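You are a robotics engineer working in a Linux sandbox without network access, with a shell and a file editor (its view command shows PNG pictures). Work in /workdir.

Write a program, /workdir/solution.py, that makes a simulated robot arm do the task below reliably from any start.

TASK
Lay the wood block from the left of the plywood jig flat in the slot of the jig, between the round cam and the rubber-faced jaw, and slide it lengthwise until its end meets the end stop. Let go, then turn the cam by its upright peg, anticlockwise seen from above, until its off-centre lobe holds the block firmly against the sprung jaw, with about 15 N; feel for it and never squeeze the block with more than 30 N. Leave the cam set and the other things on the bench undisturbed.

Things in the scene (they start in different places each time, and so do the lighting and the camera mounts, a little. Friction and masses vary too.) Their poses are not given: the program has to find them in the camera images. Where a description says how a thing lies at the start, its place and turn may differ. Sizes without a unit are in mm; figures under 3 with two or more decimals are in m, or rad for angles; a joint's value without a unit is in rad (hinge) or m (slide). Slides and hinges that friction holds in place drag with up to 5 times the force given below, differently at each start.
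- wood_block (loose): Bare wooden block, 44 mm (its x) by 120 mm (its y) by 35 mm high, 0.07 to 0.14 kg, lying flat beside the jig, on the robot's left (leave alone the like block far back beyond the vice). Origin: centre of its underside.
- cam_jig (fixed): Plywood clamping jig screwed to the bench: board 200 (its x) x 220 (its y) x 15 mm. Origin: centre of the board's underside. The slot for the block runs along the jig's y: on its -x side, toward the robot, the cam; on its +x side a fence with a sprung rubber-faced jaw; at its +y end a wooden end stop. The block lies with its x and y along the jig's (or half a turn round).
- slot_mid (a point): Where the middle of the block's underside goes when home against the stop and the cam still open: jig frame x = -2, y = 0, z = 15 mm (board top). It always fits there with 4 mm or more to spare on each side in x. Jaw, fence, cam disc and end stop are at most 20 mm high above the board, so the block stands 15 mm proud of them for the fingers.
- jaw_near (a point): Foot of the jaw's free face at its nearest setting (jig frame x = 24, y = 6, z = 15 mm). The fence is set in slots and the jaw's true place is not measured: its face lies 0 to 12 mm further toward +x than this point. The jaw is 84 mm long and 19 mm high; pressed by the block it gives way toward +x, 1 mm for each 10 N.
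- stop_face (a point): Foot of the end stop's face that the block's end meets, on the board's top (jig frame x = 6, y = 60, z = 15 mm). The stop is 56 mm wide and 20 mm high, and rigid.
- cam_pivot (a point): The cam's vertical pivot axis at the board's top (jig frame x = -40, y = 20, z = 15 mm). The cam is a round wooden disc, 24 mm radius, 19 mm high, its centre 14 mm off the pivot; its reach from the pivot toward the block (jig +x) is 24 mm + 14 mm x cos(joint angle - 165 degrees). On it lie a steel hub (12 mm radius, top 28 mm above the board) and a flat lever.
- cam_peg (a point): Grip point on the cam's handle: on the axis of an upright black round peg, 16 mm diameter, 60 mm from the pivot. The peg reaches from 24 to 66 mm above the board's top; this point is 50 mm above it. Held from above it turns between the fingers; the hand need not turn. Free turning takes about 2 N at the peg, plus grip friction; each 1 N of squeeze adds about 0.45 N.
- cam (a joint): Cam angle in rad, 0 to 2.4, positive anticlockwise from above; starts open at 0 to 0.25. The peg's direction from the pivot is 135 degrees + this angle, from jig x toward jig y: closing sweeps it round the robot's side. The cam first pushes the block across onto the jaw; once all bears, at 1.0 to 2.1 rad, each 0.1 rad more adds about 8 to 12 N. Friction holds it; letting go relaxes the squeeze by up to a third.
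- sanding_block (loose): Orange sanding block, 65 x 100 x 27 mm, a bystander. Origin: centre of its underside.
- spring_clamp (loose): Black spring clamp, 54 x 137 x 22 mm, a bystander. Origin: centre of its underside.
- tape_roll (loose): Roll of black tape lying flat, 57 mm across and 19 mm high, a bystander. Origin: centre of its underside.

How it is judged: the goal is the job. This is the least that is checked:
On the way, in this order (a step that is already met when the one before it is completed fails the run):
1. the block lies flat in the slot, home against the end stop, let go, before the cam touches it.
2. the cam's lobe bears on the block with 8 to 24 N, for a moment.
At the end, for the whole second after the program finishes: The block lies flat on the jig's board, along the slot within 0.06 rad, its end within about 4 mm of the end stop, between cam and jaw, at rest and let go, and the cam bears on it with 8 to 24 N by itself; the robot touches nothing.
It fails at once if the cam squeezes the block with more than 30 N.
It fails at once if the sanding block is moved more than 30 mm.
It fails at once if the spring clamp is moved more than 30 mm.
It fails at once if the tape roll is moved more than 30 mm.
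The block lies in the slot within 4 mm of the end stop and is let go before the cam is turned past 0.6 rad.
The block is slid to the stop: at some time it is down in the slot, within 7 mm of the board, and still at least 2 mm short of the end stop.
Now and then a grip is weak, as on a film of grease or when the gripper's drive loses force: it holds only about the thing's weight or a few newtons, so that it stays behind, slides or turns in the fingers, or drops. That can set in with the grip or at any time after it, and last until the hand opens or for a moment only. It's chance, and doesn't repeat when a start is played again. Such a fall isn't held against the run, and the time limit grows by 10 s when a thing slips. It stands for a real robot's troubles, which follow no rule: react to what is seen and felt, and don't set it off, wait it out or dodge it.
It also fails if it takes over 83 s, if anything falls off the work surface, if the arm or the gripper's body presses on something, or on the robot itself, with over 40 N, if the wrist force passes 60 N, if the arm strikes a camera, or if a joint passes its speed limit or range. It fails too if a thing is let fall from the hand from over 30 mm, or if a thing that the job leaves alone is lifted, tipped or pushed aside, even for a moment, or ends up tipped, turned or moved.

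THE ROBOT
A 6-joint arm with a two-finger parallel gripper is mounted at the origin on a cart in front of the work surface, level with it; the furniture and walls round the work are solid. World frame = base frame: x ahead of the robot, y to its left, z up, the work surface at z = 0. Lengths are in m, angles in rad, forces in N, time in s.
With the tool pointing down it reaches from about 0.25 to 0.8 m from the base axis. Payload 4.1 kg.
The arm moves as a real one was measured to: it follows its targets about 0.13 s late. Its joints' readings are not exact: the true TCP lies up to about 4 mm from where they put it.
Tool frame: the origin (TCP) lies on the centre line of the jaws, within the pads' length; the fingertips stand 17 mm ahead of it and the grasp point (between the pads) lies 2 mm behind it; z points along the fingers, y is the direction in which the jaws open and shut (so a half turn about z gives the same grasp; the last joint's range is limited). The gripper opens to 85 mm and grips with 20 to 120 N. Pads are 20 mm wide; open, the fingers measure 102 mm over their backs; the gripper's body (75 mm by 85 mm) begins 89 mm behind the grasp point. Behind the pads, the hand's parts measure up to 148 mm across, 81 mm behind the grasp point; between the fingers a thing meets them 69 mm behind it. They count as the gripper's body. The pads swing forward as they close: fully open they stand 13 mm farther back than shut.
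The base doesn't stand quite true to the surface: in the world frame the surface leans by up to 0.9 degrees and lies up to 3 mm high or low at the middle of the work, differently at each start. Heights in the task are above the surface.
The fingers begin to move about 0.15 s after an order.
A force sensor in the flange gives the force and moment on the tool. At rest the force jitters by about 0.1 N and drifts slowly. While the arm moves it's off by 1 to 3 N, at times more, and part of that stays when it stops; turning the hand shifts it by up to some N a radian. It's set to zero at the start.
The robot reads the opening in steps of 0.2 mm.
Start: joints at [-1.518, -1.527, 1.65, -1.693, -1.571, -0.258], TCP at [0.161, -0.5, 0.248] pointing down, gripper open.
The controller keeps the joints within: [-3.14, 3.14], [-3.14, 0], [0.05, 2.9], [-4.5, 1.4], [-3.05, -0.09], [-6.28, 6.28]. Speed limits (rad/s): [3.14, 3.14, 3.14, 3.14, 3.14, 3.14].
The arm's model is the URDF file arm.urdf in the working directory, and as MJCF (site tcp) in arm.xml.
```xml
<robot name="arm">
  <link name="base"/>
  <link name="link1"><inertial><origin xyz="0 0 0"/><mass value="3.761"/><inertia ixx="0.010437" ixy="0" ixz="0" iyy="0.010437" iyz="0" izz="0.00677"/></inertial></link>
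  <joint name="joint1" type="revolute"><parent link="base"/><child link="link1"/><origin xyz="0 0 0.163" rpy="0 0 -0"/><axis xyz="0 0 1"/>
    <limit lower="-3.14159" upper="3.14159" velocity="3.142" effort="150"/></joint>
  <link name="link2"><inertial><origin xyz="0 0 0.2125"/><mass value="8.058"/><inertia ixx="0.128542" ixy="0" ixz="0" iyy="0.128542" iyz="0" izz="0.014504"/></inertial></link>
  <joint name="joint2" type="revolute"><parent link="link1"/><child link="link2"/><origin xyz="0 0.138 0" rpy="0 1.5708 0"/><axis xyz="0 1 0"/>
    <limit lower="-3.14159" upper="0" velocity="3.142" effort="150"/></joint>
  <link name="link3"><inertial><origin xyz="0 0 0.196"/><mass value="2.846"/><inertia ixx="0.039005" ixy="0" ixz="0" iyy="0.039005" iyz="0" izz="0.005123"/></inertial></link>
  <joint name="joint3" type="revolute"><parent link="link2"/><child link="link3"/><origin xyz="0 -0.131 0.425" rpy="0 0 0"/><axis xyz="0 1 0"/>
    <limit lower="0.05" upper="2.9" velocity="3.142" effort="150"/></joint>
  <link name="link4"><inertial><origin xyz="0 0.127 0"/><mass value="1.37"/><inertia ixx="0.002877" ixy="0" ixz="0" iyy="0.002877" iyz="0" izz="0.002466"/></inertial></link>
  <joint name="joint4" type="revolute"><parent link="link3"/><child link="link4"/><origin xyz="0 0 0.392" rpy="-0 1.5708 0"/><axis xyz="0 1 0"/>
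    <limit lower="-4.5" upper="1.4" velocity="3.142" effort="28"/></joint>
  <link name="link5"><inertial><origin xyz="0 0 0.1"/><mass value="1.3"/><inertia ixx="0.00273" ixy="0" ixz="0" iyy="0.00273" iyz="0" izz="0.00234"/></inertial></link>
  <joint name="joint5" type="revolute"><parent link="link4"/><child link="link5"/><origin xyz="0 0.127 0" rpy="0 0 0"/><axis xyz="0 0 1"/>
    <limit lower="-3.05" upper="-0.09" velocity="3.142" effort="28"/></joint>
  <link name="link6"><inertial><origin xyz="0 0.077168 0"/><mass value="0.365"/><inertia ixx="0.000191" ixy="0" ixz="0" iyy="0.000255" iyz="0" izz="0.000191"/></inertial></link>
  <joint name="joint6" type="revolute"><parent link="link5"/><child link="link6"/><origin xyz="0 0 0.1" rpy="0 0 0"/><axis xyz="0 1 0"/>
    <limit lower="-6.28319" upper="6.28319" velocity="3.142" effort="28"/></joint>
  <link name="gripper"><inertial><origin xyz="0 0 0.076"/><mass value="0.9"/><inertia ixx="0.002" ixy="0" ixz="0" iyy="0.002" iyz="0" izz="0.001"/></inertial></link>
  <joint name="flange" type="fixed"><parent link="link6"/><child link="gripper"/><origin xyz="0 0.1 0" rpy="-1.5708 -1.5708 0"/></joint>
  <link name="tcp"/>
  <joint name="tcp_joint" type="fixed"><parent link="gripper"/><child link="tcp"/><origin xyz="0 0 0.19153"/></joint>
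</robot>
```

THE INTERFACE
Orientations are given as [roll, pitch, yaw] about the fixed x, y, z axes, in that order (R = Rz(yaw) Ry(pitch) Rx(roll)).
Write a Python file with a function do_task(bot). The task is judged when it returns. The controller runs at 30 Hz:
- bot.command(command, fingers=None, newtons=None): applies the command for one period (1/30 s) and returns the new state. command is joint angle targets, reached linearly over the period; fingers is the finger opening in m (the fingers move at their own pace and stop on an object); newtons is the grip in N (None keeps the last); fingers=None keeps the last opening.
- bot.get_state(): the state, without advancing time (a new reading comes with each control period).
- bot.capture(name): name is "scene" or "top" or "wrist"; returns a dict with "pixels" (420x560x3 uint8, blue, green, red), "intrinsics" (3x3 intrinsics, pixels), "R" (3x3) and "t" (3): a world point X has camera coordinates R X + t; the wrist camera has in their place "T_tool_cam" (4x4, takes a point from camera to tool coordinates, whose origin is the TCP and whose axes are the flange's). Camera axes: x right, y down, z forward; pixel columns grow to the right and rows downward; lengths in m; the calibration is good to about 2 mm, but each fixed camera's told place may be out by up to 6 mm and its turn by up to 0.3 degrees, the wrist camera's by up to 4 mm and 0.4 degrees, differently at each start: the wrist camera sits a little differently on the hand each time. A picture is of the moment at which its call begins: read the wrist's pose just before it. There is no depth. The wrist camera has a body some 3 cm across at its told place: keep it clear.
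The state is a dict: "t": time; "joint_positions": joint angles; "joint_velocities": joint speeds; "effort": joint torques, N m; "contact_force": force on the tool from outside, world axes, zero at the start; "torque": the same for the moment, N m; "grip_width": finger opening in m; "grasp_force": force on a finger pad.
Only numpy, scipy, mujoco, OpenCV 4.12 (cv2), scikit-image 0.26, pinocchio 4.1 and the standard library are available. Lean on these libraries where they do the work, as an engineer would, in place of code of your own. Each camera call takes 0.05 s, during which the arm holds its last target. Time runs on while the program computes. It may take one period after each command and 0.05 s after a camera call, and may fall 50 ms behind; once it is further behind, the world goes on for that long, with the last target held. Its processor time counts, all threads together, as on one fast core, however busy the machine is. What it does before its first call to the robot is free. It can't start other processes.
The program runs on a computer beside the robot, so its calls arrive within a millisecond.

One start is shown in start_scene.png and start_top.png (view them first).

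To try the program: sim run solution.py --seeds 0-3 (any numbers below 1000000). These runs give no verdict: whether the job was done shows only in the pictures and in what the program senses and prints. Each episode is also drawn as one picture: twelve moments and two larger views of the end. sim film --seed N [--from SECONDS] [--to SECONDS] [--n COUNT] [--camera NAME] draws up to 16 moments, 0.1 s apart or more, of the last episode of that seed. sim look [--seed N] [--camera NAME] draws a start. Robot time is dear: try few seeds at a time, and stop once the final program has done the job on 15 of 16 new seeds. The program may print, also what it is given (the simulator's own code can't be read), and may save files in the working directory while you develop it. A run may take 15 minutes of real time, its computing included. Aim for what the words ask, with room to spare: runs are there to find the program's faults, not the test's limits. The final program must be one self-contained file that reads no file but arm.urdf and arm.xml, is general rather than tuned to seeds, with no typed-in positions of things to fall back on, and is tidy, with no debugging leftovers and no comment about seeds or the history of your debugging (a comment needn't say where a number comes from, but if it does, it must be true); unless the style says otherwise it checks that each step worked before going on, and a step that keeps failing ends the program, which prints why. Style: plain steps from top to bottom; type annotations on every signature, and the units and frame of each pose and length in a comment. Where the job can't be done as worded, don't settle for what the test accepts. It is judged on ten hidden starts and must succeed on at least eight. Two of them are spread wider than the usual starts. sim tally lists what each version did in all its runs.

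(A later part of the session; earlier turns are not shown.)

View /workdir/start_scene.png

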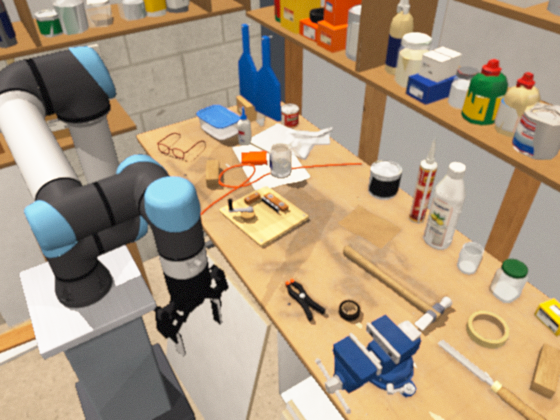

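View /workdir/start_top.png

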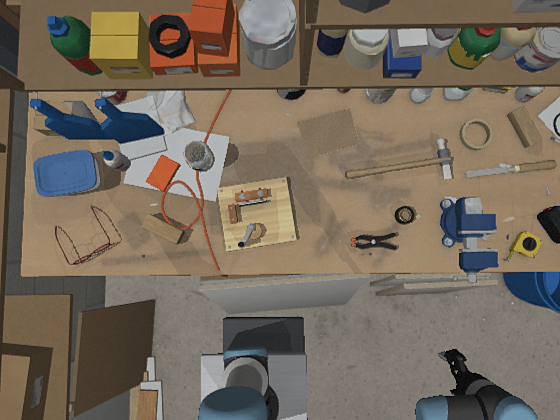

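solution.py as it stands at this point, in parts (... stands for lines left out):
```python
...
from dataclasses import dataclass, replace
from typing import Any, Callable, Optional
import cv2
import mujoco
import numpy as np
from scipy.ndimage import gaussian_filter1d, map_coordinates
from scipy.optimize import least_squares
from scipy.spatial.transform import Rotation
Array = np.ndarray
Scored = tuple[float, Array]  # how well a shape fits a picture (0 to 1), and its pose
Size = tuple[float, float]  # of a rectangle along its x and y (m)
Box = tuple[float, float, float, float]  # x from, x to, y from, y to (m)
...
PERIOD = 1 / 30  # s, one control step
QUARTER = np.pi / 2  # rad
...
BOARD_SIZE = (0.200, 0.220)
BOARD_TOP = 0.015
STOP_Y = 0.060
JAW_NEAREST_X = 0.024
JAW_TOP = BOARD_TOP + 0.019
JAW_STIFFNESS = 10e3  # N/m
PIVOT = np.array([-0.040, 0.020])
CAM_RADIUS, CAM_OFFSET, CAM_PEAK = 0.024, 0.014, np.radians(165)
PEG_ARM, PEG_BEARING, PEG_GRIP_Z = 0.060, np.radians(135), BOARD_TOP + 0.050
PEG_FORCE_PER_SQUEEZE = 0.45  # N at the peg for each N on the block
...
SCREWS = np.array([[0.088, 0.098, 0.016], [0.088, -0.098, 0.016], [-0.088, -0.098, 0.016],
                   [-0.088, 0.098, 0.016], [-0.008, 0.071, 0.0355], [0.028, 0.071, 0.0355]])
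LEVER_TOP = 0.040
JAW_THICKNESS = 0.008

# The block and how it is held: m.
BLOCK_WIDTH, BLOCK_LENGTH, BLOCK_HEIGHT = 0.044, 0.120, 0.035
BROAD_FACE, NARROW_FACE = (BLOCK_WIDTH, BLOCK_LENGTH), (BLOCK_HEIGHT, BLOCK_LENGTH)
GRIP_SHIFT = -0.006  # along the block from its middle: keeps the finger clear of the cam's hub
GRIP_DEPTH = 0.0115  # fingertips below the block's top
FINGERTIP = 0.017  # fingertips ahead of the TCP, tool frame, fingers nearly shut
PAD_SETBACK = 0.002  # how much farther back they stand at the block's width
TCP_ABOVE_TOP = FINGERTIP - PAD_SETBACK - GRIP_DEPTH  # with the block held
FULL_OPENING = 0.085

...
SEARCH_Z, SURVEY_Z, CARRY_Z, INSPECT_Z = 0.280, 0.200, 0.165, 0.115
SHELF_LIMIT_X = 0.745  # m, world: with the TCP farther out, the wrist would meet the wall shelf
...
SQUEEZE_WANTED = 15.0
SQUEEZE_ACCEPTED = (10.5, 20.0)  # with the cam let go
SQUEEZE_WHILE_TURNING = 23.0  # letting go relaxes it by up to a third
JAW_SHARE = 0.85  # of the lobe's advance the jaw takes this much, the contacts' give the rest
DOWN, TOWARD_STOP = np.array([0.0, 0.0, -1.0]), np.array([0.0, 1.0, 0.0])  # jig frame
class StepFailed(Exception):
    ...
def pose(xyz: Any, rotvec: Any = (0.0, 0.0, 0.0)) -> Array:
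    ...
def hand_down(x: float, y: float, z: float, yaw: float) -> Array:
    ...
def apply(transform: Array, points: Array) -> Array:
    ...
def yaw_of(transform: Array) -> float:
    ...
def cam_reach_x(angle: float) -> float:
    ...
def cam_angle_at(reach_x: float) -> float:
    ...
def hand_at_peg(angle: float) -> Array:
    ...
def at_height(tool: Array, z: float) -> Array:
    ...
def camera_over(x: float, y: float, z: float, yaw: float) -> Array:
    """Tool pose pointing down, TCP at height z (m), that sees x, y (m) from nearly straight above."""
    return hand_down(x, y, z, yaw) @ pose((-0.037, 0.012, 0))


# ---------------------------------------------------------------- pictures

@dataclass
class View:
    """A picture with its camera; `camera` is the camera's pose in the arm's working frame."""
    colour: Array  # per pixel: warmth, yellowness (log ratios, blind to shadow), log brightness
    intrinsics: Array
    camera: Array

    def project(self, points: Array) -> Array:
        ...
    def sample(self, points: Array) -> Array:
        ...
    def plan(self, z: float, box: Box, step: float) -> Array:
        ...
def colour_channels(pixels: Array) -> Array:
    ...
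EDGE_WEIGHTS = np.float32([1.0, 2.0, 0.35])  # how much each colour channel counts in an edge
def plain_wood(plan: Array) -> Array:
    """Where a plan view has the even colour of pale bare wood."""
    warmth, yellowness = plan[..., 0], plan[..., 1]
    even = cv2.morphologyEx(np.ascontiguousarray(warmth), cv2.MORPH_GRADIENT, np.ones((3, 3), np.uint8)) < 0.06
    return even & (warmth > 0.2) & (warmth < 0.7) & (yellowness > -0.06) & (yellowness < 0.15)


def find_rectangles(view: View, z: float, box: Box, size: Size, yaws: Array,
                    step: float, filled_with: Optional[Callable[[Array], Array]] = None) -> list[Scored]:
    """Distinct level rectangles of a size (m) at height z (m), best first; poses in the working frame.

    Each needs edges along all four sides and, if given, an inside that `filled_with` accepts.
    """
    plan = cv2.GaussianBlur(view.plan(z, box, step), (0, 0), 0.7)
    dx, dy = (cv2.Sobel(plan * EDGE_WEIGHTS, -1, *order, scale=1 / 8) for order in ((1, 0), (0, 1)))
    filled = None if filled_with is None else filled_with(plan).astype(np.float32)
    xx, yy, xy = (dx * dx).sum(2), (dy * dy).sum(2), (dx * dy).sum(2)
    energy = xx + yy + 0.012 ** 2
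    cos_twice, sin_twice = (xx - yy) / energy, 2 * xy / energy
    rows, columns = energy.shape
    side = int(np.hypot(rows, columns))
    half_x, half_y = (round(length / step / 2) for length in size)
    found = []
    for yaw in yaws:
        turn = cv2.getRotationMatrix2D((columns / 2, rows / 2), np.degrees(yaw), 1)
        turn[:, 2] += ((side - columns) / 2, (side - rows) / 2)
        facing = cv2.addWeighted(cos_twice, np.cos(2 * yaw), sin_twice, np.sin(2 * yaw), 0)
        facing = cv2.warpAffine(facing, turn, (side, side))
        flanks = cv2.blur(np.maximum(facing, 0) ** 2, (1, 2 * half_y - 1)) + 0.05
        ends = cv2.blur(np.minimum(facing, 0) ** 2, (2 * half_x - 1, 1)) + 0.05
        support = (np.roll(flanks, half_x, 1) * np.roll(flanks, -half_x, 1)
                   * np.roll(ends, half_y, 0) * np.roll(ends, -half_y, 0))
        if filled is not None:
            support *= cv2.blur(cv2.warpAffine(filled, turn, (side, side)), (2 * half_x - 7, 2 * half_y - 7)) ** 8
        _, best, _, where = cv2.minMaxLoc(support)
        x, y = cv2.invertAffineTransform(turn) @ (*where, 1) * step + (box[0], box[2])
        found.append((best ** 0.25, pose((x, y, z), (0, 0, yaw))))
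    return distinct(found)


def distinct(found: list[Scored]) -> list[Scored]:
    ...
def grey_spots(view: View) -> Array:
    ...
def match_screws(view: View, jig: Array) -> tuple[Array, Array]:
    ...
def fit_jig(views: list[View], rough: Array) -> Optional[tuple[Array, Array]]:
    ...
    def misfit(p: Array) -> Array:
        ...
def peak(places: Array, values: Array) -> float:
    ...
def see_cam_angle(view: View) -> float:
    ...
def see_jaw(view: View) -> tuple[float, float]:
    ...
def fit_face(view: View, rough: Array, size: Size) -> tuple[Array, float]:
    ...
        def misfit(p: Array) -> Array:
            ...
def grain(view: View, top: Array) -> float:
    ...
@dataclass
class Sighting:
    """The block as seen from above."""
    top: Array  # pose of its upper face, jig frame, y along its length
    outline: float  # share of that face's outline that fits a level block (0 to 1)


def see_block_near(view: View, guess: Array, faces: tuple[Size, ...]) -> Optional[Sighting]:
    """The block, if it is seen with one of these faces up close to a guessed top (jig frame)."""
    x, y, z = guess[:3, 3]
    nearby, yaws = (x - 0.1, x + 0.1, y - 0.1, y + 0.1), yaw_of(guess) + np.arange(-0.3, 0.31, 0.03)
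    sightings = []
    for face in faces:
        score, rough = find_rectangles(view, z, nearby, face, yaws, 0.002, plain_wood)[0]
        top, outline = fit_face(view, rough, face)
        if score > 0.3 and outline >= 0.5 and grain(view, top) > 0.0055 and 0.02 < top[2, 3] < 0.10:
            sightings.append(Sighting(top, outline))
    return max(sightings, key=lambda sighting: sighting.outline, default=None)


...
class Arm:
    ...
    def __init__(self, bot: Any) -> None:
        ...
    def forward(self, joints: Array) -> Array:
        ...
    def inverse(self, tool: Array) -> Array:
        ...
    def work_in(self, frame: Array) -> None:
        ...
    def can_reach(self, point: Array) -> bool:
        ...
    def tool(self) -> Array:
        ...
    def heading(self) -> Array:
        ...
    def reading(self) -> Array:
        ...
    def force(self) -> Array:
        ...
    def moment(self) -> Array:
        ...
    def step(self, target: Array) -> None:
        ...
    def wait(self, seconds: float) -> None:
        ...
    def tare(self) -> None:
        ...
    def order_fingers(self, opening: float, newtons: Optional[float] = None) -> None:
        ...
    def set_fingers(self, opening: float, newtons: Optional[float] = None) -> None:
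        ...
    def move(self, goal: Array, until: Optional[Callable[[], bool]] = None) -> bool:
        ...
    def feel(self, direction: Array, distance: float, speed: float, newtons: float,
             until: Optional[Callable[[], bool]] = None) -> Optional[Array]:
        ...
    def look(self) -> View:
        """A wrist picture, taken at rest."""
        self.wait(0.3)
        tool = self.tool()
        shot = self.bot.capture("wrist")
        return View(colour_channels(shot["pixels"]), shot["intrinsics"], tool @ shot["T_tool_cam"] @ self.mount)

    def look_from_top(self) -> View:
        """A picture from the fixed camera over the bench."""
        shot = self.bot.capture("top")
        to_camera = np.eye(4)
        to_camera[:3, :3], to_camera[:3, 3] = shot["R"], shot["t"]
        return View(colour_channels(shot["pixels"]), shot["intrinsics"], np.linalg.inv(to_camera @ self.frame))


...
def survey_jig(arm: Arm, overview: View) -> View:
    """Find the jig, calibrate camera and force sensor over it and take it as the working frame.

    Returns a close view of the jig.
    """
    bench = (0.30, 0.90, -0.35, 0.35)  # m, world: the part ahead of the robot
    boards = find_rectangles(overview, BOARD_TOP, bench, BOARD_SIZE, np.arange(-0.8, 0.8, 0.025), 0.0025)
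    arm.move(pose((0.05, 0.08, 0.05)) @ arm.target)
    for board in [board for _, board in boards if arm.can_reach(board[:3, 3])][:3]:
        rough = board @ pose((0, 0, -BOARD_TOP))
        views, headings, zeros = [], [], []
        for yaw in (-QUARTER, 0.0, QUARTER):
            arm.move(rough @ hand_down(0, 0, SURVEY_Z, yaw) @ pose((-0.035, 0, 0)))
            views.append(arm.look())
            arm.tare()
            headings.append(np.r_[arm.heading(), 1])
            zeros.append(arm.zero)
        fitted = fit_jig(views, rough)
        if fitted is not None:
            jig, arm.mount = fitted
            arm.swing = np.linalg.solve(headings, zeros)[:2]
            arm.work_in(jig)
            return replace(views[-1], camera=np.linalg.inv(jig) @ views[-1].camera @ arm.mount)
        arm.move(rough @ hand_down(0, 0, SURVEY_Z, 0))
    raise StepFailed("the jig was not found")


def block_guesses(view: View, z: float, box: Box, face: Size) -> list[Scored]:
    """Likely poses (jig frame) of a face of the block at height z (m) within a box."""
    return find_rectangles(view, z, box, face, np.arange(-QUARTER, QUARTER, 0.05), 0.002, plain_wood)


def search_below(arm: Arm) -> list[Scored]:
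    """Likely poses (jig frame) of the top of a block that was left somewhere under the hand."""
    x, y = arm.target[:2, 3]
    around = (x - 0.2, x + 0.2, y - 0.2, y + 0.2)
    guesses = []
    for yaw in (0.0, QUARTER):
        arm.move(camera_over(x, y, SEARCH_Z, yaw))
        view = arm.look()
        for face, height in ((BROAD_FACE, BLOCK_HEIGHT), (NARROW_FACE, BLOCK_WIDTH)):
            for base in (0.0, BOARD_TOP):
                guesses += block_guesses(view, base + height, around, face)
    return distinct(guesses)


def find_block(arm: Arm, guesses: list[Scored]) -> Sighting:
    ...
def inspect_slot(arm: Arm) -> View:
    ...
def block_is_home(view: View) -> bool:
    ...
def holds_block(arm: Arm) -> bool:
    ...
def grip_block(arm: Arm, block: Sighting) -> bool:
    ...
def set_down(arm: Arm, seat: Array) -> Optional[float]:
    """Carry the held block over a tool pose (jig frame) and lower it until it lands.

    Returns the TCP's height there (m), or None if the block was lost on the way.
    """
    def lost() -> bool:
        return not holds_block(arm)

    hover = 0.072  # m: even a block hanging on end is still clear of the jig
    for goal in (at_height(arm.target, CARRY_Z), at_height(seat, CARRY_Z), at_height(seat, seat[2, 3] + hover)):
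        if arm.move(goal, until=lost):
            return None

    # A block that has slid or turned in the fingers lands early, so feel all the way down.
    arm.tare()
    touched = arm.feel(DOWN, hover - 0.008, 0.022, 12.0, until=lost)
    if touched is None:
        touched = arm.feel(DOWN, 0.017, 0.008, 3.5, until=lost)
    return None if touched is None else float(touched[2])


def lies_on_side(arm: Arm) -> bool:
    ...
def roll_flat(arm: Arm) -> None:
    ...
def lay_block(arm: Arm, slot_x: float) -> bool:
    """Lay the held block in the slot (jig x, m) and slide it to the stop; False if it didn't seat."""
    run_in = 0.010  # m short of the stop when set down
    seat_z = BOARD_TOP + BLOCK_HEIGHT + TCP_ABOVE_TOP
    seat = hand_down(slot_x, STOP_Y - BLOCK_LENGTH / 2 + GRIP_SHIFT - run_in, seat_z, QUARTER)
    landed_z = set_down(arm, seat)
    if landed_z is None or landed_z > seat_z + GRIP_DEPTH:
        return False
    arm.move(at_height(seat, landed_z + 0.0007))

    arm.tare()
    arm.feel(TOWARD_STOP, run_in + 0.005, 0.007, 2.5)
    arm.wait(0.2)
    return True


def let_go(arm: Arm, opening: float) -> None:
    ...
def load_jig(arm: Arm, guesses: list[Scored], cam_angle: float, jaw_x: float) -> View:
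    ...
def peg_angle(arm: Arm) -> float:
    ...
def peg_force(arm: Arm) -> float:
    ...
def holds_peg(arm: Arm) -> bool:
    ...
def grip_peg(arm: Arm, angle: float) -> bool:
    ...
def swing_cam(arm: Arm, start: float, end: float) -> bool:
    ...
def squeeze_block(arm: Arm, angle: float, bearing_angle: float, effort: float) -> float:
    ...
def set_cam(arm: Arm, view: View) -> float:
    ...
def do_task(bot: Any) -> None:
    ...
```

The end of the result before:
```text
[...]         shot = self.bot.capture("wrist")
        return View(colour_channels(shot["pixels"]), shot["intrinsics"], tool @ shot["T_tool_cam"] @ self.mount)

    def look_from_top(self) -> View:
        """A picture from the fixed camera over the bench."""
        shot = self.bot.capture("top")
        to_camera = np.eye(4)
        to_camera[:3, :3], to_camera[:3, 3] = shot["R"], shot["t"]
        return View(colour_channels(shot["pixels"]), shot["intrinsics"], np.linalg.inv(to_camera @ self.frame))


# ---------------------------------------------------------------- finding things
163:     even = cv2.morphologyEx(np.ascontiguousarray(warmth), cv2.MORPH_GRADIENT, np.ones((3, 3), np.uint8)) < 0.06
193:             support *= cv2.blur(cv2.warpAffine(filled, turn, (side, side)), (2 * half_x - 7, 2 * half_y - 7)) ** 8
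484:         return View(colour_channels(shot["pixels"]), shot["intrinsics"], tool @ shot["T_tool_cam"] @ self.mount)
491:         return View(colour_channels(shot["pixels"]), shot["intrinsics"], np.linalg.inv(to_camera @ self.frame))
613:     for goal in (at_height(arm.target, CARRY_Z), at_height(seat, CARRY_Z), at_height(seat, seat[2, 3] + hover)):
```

```bash
cd /workdir; cat dev/edh.py > dev/ed7.py; cat >> dev/ed7.py <<'E'
rep('''    warmth, yellowness = plan[..., 0], plan[..., 1]
    even = cv2.morphologyEx(np.ascontiguousarray(warmth), cv2''','''    warmth, yellowness, _ = cv2.split(plan)
    even = cv2.morphologyEx(warmth, cv2''')
rep('''            support *= cv2.blur(cv2.warpAffine(filled, turn, (side, side)), (2 * half_x - 7, 2 * half_y - 7)) ** 8
''','''            inside = cv2.blur(cv2.warpAffine(filled, turn, (side, side)), (2 * half_x - 7, 2 * half_y - 7))
            support *= inside ** 8
''')
rep('''        return View(colour_channels(shot["pixels"]), shot["intrinsics"], tool @ shot["T_tool_cam"] @ self.mount)''','''        camera = tool @ shot["T_tool_cam"] @ self.mount
        return View(colour_channels(shot["pixels"]), shot["intrinsics"], camera)''')
rep('''        return View(colour_channels(shot["pixels"]), shot["intrinsics"], np.linalg.inv(to_camera @ self.frame))''','''        camera = np.linalg.inv(to_camera @ self.frame)
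        return View(colour_channels(shot["pixels"]), shot["intrinsics"], camera)''')
rep('''    for goal in (at_height(arm.target, CARRY_Z), at_height(seat, CARRY_Z), at_height(seat, seat[2, 3] + hover)):''','''    path = (at_height(arm.target, CARRY_Z), at_height(seat, CARRY_Z), at_height(seat, seat[2, 3] + hover))
    for goal in path:''')
rep('''    arm.feel(TOWARD_STOP, run_in + 0.005, 0.007, 2.5)
''','''    arm.feel(TOWARD_STOP, run_in + 0.005, 0.007, 2.5)  # a weak grip hides the stop, so a picture decides
''')
rep("    intrinsics: Array\n    camera: Array\n","    intrinsics: Array  # 3x3, pixels\n    camera: Array  # pose (m), working frame\n")
rep('"""A picture with its camera; `camera` is the camera\'s pose in the arm\'s working frame."""','"""A picture with its camera."""')
open('solution.py','w').write(s)
E
python3 dev/ed7.py; sim run solution.py --seeds 1000-1005
```

```text
seed 1000: ran (39.7 s, 0.45 s of it while the program computed)
  peaks (forces smoothed over 0.04 s; joint_speed as a share of its limit): {'wrist_N': 24.07, 'joint_speed': 0.68}
  printed:
    Felt a squeeze of 23.8 N.
    Done: the block is at the stop and the jaw shows a squeeze of 14.6 N.
seed 1001: ran (38.17 s, 0.38 s of it while the program computed)
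  peaks (forces smoothed over 0.04 s; joint_speed as a share of its limit): {'wrist_N': 20.46, 'joint_speed': 0.66}
  printed:
    Felt a squeeze of 22.0 N.
    Done: the block is at the stop and the jaw shows a squeeze of 15.2 N.
seed 1002: ran (39.63 s, 0.34 s of it while the program computed)
  peaks (forces smoothed over 0.04 s; joint_speed as a share of its limit): {'wrist_N': 12.53, 'joint_speed': 0.66}
  printed:
    Felt a squeeze of 21.1 N.
    Done: the block is at the stop and the jaw shows a squeeze of 14.1 N.
seed 1003: ran (39.38 s, 0.2 s of it while the program computed)
  peaks (forces smoothed over 0.04 s; joint_speed as a share of its limit): {'wrist_N': 19.51, 'joint_speed': 0.66}
  printed:
    Felt a squeeze of 25.3 N.
    Done: the block is at the stop and the jaw shows a squeeze of 13.7 N.
seed 1004: ran (39.74 s, 0.19 s of it while the program computed)
  peaks (forces smoothed over 0.04 s; joint_speed as a share of its limit): {'wrist_N': 21.67, 'joint_speed': 0.66}
  printed:
    Felt a squeeze of 20.1 N.
    Done: the block is at the stop and the jaw shows a squeeze of 12.1 N.
seed 1005: ran (40.33 s, 0.48 s of it while the program computed)
  peaks (forces smoothed over 0.04 s; joint_speed as a share of its limit): {'wrist_N': 21.76, 'joint_speed': 0.65}
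  printed:
    Felt a squeeze of 23.7 N.
    Done: the block is at the stop and the jaw shows a squeeze of 12.2 N.
seed 1000 drawn, picture: /workdir/pics/film_27_1000.png
seed 1001 drawn, picture: /workdir/pics/film_27_1001.png
seed 1002 drawn, picture: /workdir/pics/film_27_1002.png
seed 1003 drawn, picture: /workdir/pics/film_27_1003.png
seed 1004 drawn, picture: /workdir/pics/film_27_1004.png
seed 1005 drawn, picture: /workdir/pics/film_27_1005.png
6 run
```

```bash
cd /workdir; sim run solution.py --seeds 1006-1010 | grep -v drawn
```

```bash
cd /workdir; python3 -c "
import cv2,numpy as np
c=[cv2.resize(cv2.imread(f'pics/film_27_{s}.png')[675:],None,fx=.75,fy=.75) for s in range(1000,1006)]
cv2.imwrite('m.png',np.vstack([np.hstack(c[i:i+2]) for i in (0,2,4)]))"
```

View /workdir/m.png

```text
seed 1006: ran (50.7 s, 1.07 s of it while the program computed)
  peaks (forces smoothed over 0.04 s; joint_speed as a share of its limit): {'wrist_N': 20.69, 'joint_speed': 0.66}
  printed:
    The block is not home: looking for it again.
    Felt a squeeze of 23.5 N.
    Done: the block is at the stop and the jaw shows a squeeze of 15.2 N.
seed 1007: ran (38.93 s, 0.21 s of it while the program computed)
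  peaks (forces smoothed over 0.04 s; joint_speed as a share of its limit): {'wrist_N': 19.95, 'joint_speed': 0.69}
  printed:
    Felt a squeeze of 23.3 N.
    Done: the block is at the stop and the jaw shows a squeeze of 12.1 N.
seed 1008: ran (40.58 s, 0.43 s of it while the program computed)
  peaks (forces smoothed over 0.04 s; joint_speed as a share of its limit): {'wrist_N': 18.64, 'joint_speed': 0.79}
  printed:
    Felt a squeeze of 19.6 N.
    Done: the block is at the stop and the jaw shows a squeeze of 15.8 N.
seed 1009: ran (39.51 s, 0.39 s of it while the program computed)
  peaks (forces smoothed over 0.04 s; joint_speed as a share of its limit): {'wrist_N': 20.53, 'joint_speed': 0.66}
  printed:
    Felt a squeeze of 21.8 N.
    Done: the block is at the stop and the jaw shows a squeeze of 14.2 N.
seed 1010: ran (39.44 s, 0.26 s of it while the program computed)
  peaks (forces smoothed over 0.04 s; joint_speed as a share of its limit): {'wrist_N': 24.51, 'joint_speed': 0.66}
  printed:
    Felt a squeeze of 19.4 N.
    Done: the block is at the stop and the jaw shows a squeeze of 14.3 N.
5 run
```

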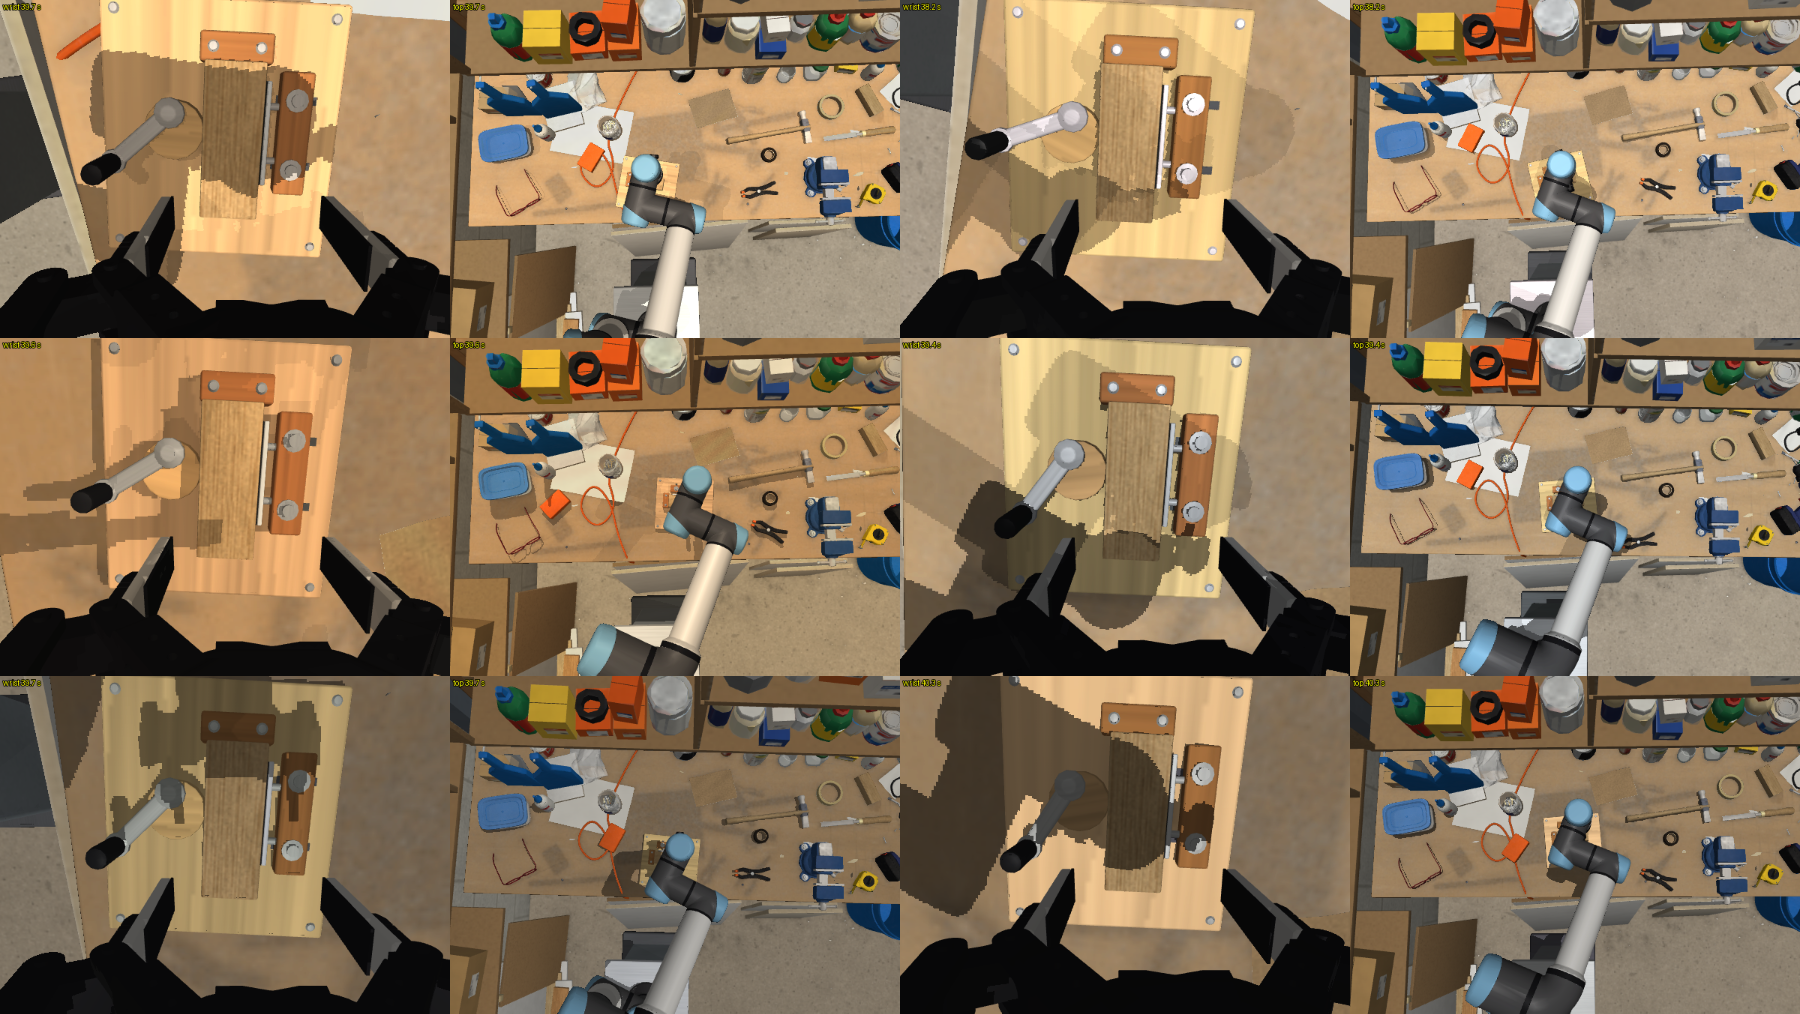

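```bash
cd /workdir; for s in 1002 $(seq 2000 2069); do p=$(sim look --seed $s --camera top | awk '{print $2}'); cp $p data/top_$s.png; done; cat > dev/t7.py <<'E'
exec(open('dev/ld.py').read())
K=np.array([[448.814,0,282.3385],[0,448.814,209.2189],[0,0,1]]);T=np.eye(4);T[:3,:3]=[[ 0.0027,-1,-0.0066],[-0.9954,-0.002,-0.0953],[0.0953,0.0068,-0.9954]];T[:3,3]=[-0.0852,0.5882,1.3351]
R=[];F=sorted(glob.glob('data/top_*'))
for f in F:
    v=View(colour_channels(cv2.imread(f)),K,np.linalg.inv(T))
    j=find_rectangles(v,.015,(.3,.9,-.35,.35),BOARD_SIZE,np.arange(-.8,.8,.025),.0025);J=j[0][1]@pose((0,0,-.015))
    w=replace(v,camera=np.linalg.inv(J)@v.camera);b=block_guesses(w,.035,(-.38,.38,.09,.7),BROAD_FACE)
    x,y=np.meshgrid(np.linspace(-.016,.016,9),np.linspace(-.052,.052,25));c=np.median(w.sample(apply(b[0][1],np.stack([x,y,0*x],-1))).reshape(-1,3),0)
    R.append([j[0][0],j[0][0]-j[1][0],*J[:2,3],yaw_of(J),b[0][0],b[0][0]-b[1][0],*(J@b[0][1])[:2,3],*c])
R=np.array(R);np.set_printoptions(precision=3);print('jig score,margin,x,y,yaw | block score,margin,x,y | warm,yellow,lum');print(R[0],R.min(0),R.max(0),sep='\n')
for f,r in zip(F,R):
    if r[1]<.15 or r[6]<.12 or not .3<r[9]<.6:print(f,r)
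E
python3 dev/t7.py; sim film --seed 1006 --from 12.5 --to 16.5 --n 8 --camera wrist
```

```text
jig score,margin,x,y,yaw | block score,margin,x,y | warm,yellow,lum
[ 0.788  0.445  0.599 -0.12  -0.05   0.769  0.431  0.644  0.225  0.499  0.02   4.84 ]
[ 0.419  0.033  0.515 -0.229 -0.3    0.397  0.111  0.442  0.164  0.349 -0.017  4.703]
[0.97  0.632 0.772 0.202 0.325 0.777 0.452 0.644 0.564 0.531 0.037 5.052]
data/top_2031.png [ 0.699  0.15   0.536 -0.096  0.125  0.633  0.317  0.602  0.301  0.421  0.02   4.847]
data/top_2066.png [ 0.419  0.033  0.772  0.202 -0.225  0.397  0.111  0.538  0.564  0.349 -0.017  5.01 ]
picture: /workdir/pics/part_2_1006.png
```

View /workdir/data/top_2066.png

View /workdir/pics/part_2_1006.png

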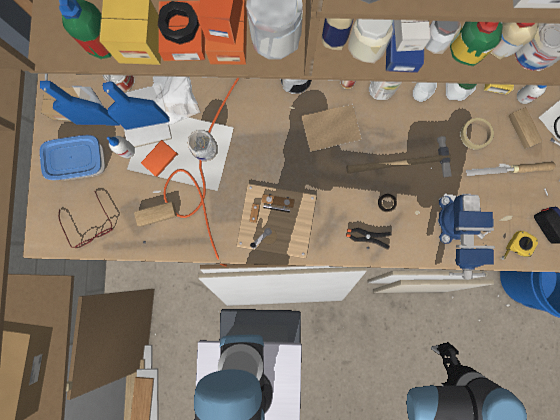

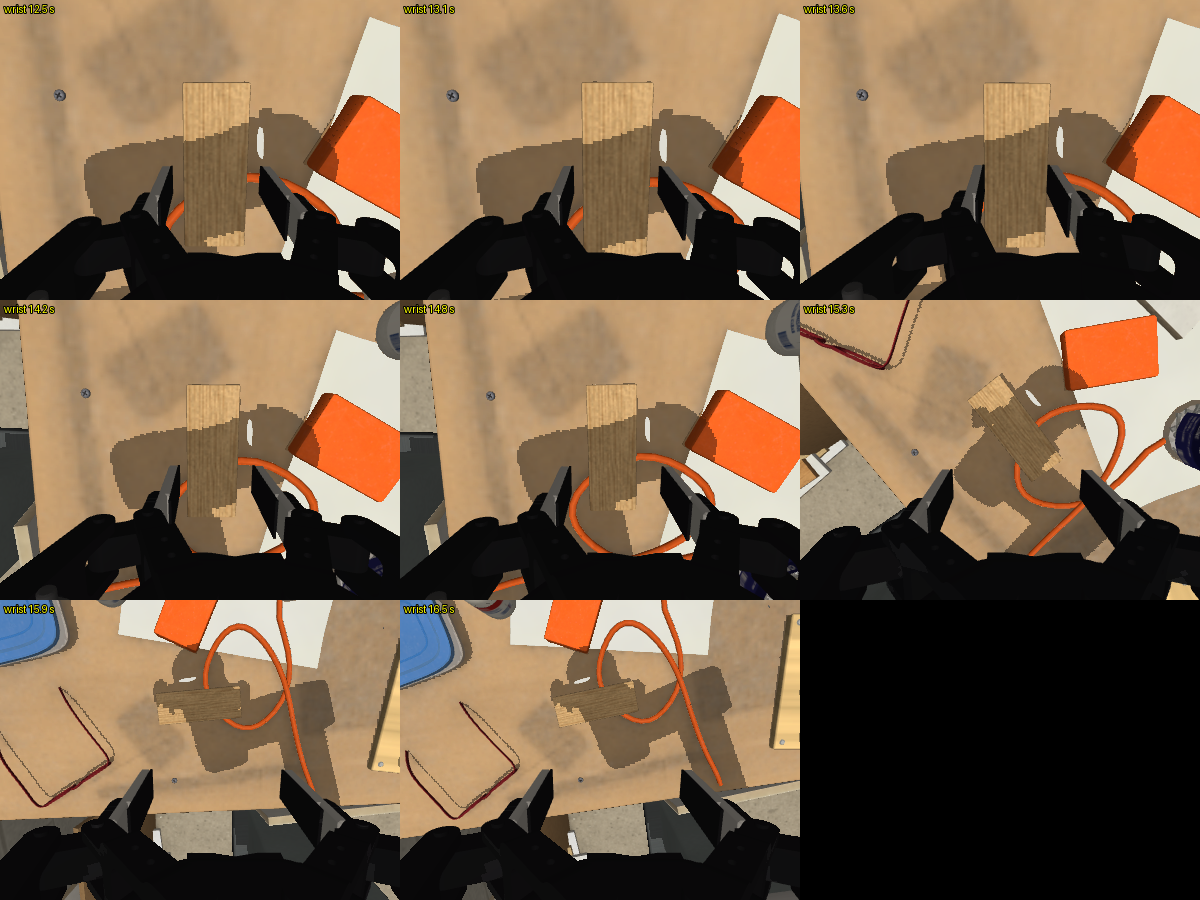

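```bash
cd /workdir; cp solution.py dev/v1.py; cat dev/edh.py > dev/ed8.py; cat >> dev/ed8.py <<'E'
between("def find_rectangles(","    plan = cv2.GaussianBlur",'''def red_wood(plan: Array) -> Array:
    """Where a plan view is clearly redder than the bench, as the jig's fence and end stop are."""
    return plan[..., 0] > np.median(plan[..., 0]) + 0.15


@dataclass
class Shape:
    """A level rectangle with patches of a known material on it."""
    size: Size
    material: Callable[[Array], Array]  # where a plan view shows that material
    patches: tuple[Box, ...]  # m, from the rectangle's middle


BOARD = Shape(BOARD_SIZE, red_wood, ((0.055, 0.065, -0.008, 0.020), (0.000, 0.020, 0.066, 0.076)))
BROAD_FACE = Shape((BLOCK_WIDTH, BLOCK_LENGTH), plain_wood, ((-0.015, 0.015, -0.053, 0.053),))
NARROW_FACE = Shape((BLOCK_HEIGHT, BLOCK_LENGTH), plain_wood, ((-0.011, 0.011, -0.053, 0.053),))


def find_shape(view: View, z: float, box: Box, shape: Shape, yaws: Array, step: float) -> list[Scored]:
    """Distinct poses (working frame) of a shape at height z (m), best first, searched in steps (m).

    Each needs edges along all four sides and the shape's material in its patches.
    """
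''')
rep("BROAD_FACE, NARROW_FACE = (BLOCK_WIDTH, BLOCK_LENGTH), (BLOCK_HEIGHT, BLOCK_LENGTH)\n","")
rep("    filled = None if filled_with is None else filled_with(plan).astype(np.float32)\n","    material = shape.material(plan).astype(np.float32)\n")
rep("for length in size)","for length in shape.size)")
between("        if filled is not None:","        _, best, _",'''        turned = cv2.warpAffine(material, turn, (side, side))
        for x0, x1, y0, y1 in np.array(shape.patches) / step:
            filled = cv2.blur(turned, (round(x1 - x0), round(y1 - y0)))
            filled = np.roll(filled, (-round((y0 + y1) / 2), -round((x0 + x1) / 2)), (0, 1))
            support *= filled ** (8 // len(shape.patches))
''')
rep("faces: tuple[Size, ...]","faces: tuple[Shape, ...]")
rep("find_rectangles(view, z, nearby, face, yaws, 0.002, plain_wood)","find_shape(view, z, nearby, face, yaws, 0.002)")
rep("fit_face(view, rough, face)","fit_face(view, rough, face.size)")
rep("find_rectangles(overview, BOARD_TOP, bench, BOARD_SIZE,","find_shape(overview, BOARD_TOP, bench, BOARD,")
rep("box: Box, face: Size)","box: Box, face: Shape)")
rep("find_rectangles(view, z, box, face, np.arange(-QUARTER, QUARTER, 0.05), 0.002, plain_wood)","find_shape(view, z, box, face, np.arange(-QUARTER, QUARTER, 0.05), 0.002)")
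rep('''        for face, height in ((BROAD_FACE, BLOCK_HEIGHT), (NARROW_FACE, BLOCK_WIDTH)):''','''        for face, height in ((BROAD_FACE, BLOCK_HEIGHT), (NARROW_FACE, BLOCK_WIDTH)):''')
assert 'find_rectangles' not in s
open('solution.py','w').write(s)
E
python3 dev/ed8.py; for i in 1 2 3 4 5 6 $(seq 8 31); do cp pics/look_$i.png data/top_a$i.png; done
sed -i 's/find_rectangles/find_shape/; s/BOARD_SIZE/BOARD/' dev/t7.py; cat >> dev/t7.py <<'E'
sys.path.insert(0,'dev');import v1
d=[]
for f,r in zip(F,R):
    v=View(colour_channels(cv2.imread(f)),K,np.linalg.inv(T));p=v1.find_rectangles(v,.015,(.3,.9,-.35,.35),BOARD_SIZE,np.arange(-.8,.8,.025),.0025)[0][1]
    d.append([np.hypot(*(p[:2,3]-r[2:4])),abs(yaw_of(p)-r[4])])
    if d[-1][0]>.004 or d[-1][1]>.03:print('differs',f,d[-1],r[:7])
E
python3 dev/t7.py; awk 'length>110{print FNR": "$0}' solution.py
```

```text
jig score,margin,x,y,yaw | block score,margin,x,y | warm,yellow,lum
[ 0.788  0.727  0.599 -0.12  -0.05   0.769  0.431  0.644  0.225  0.499  0.02   4.84 ]
[ 0.386  0.243  0.515 -0.229 -0.325  0.531  0.152  0.442  0.164  0.376 -0.01   4.703]
[0.97  0.862 0.694 0.136 0.325 0.792 0.464 0.66  0.408 0.531 0.037 5.074]
differs data/top_2066.png [np.float64(0.3439137788669582), np.float64(0.07500000000000007)] [ 0.386  0.243  0.557 -0.067 -0.15   0.717  0.313]
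```

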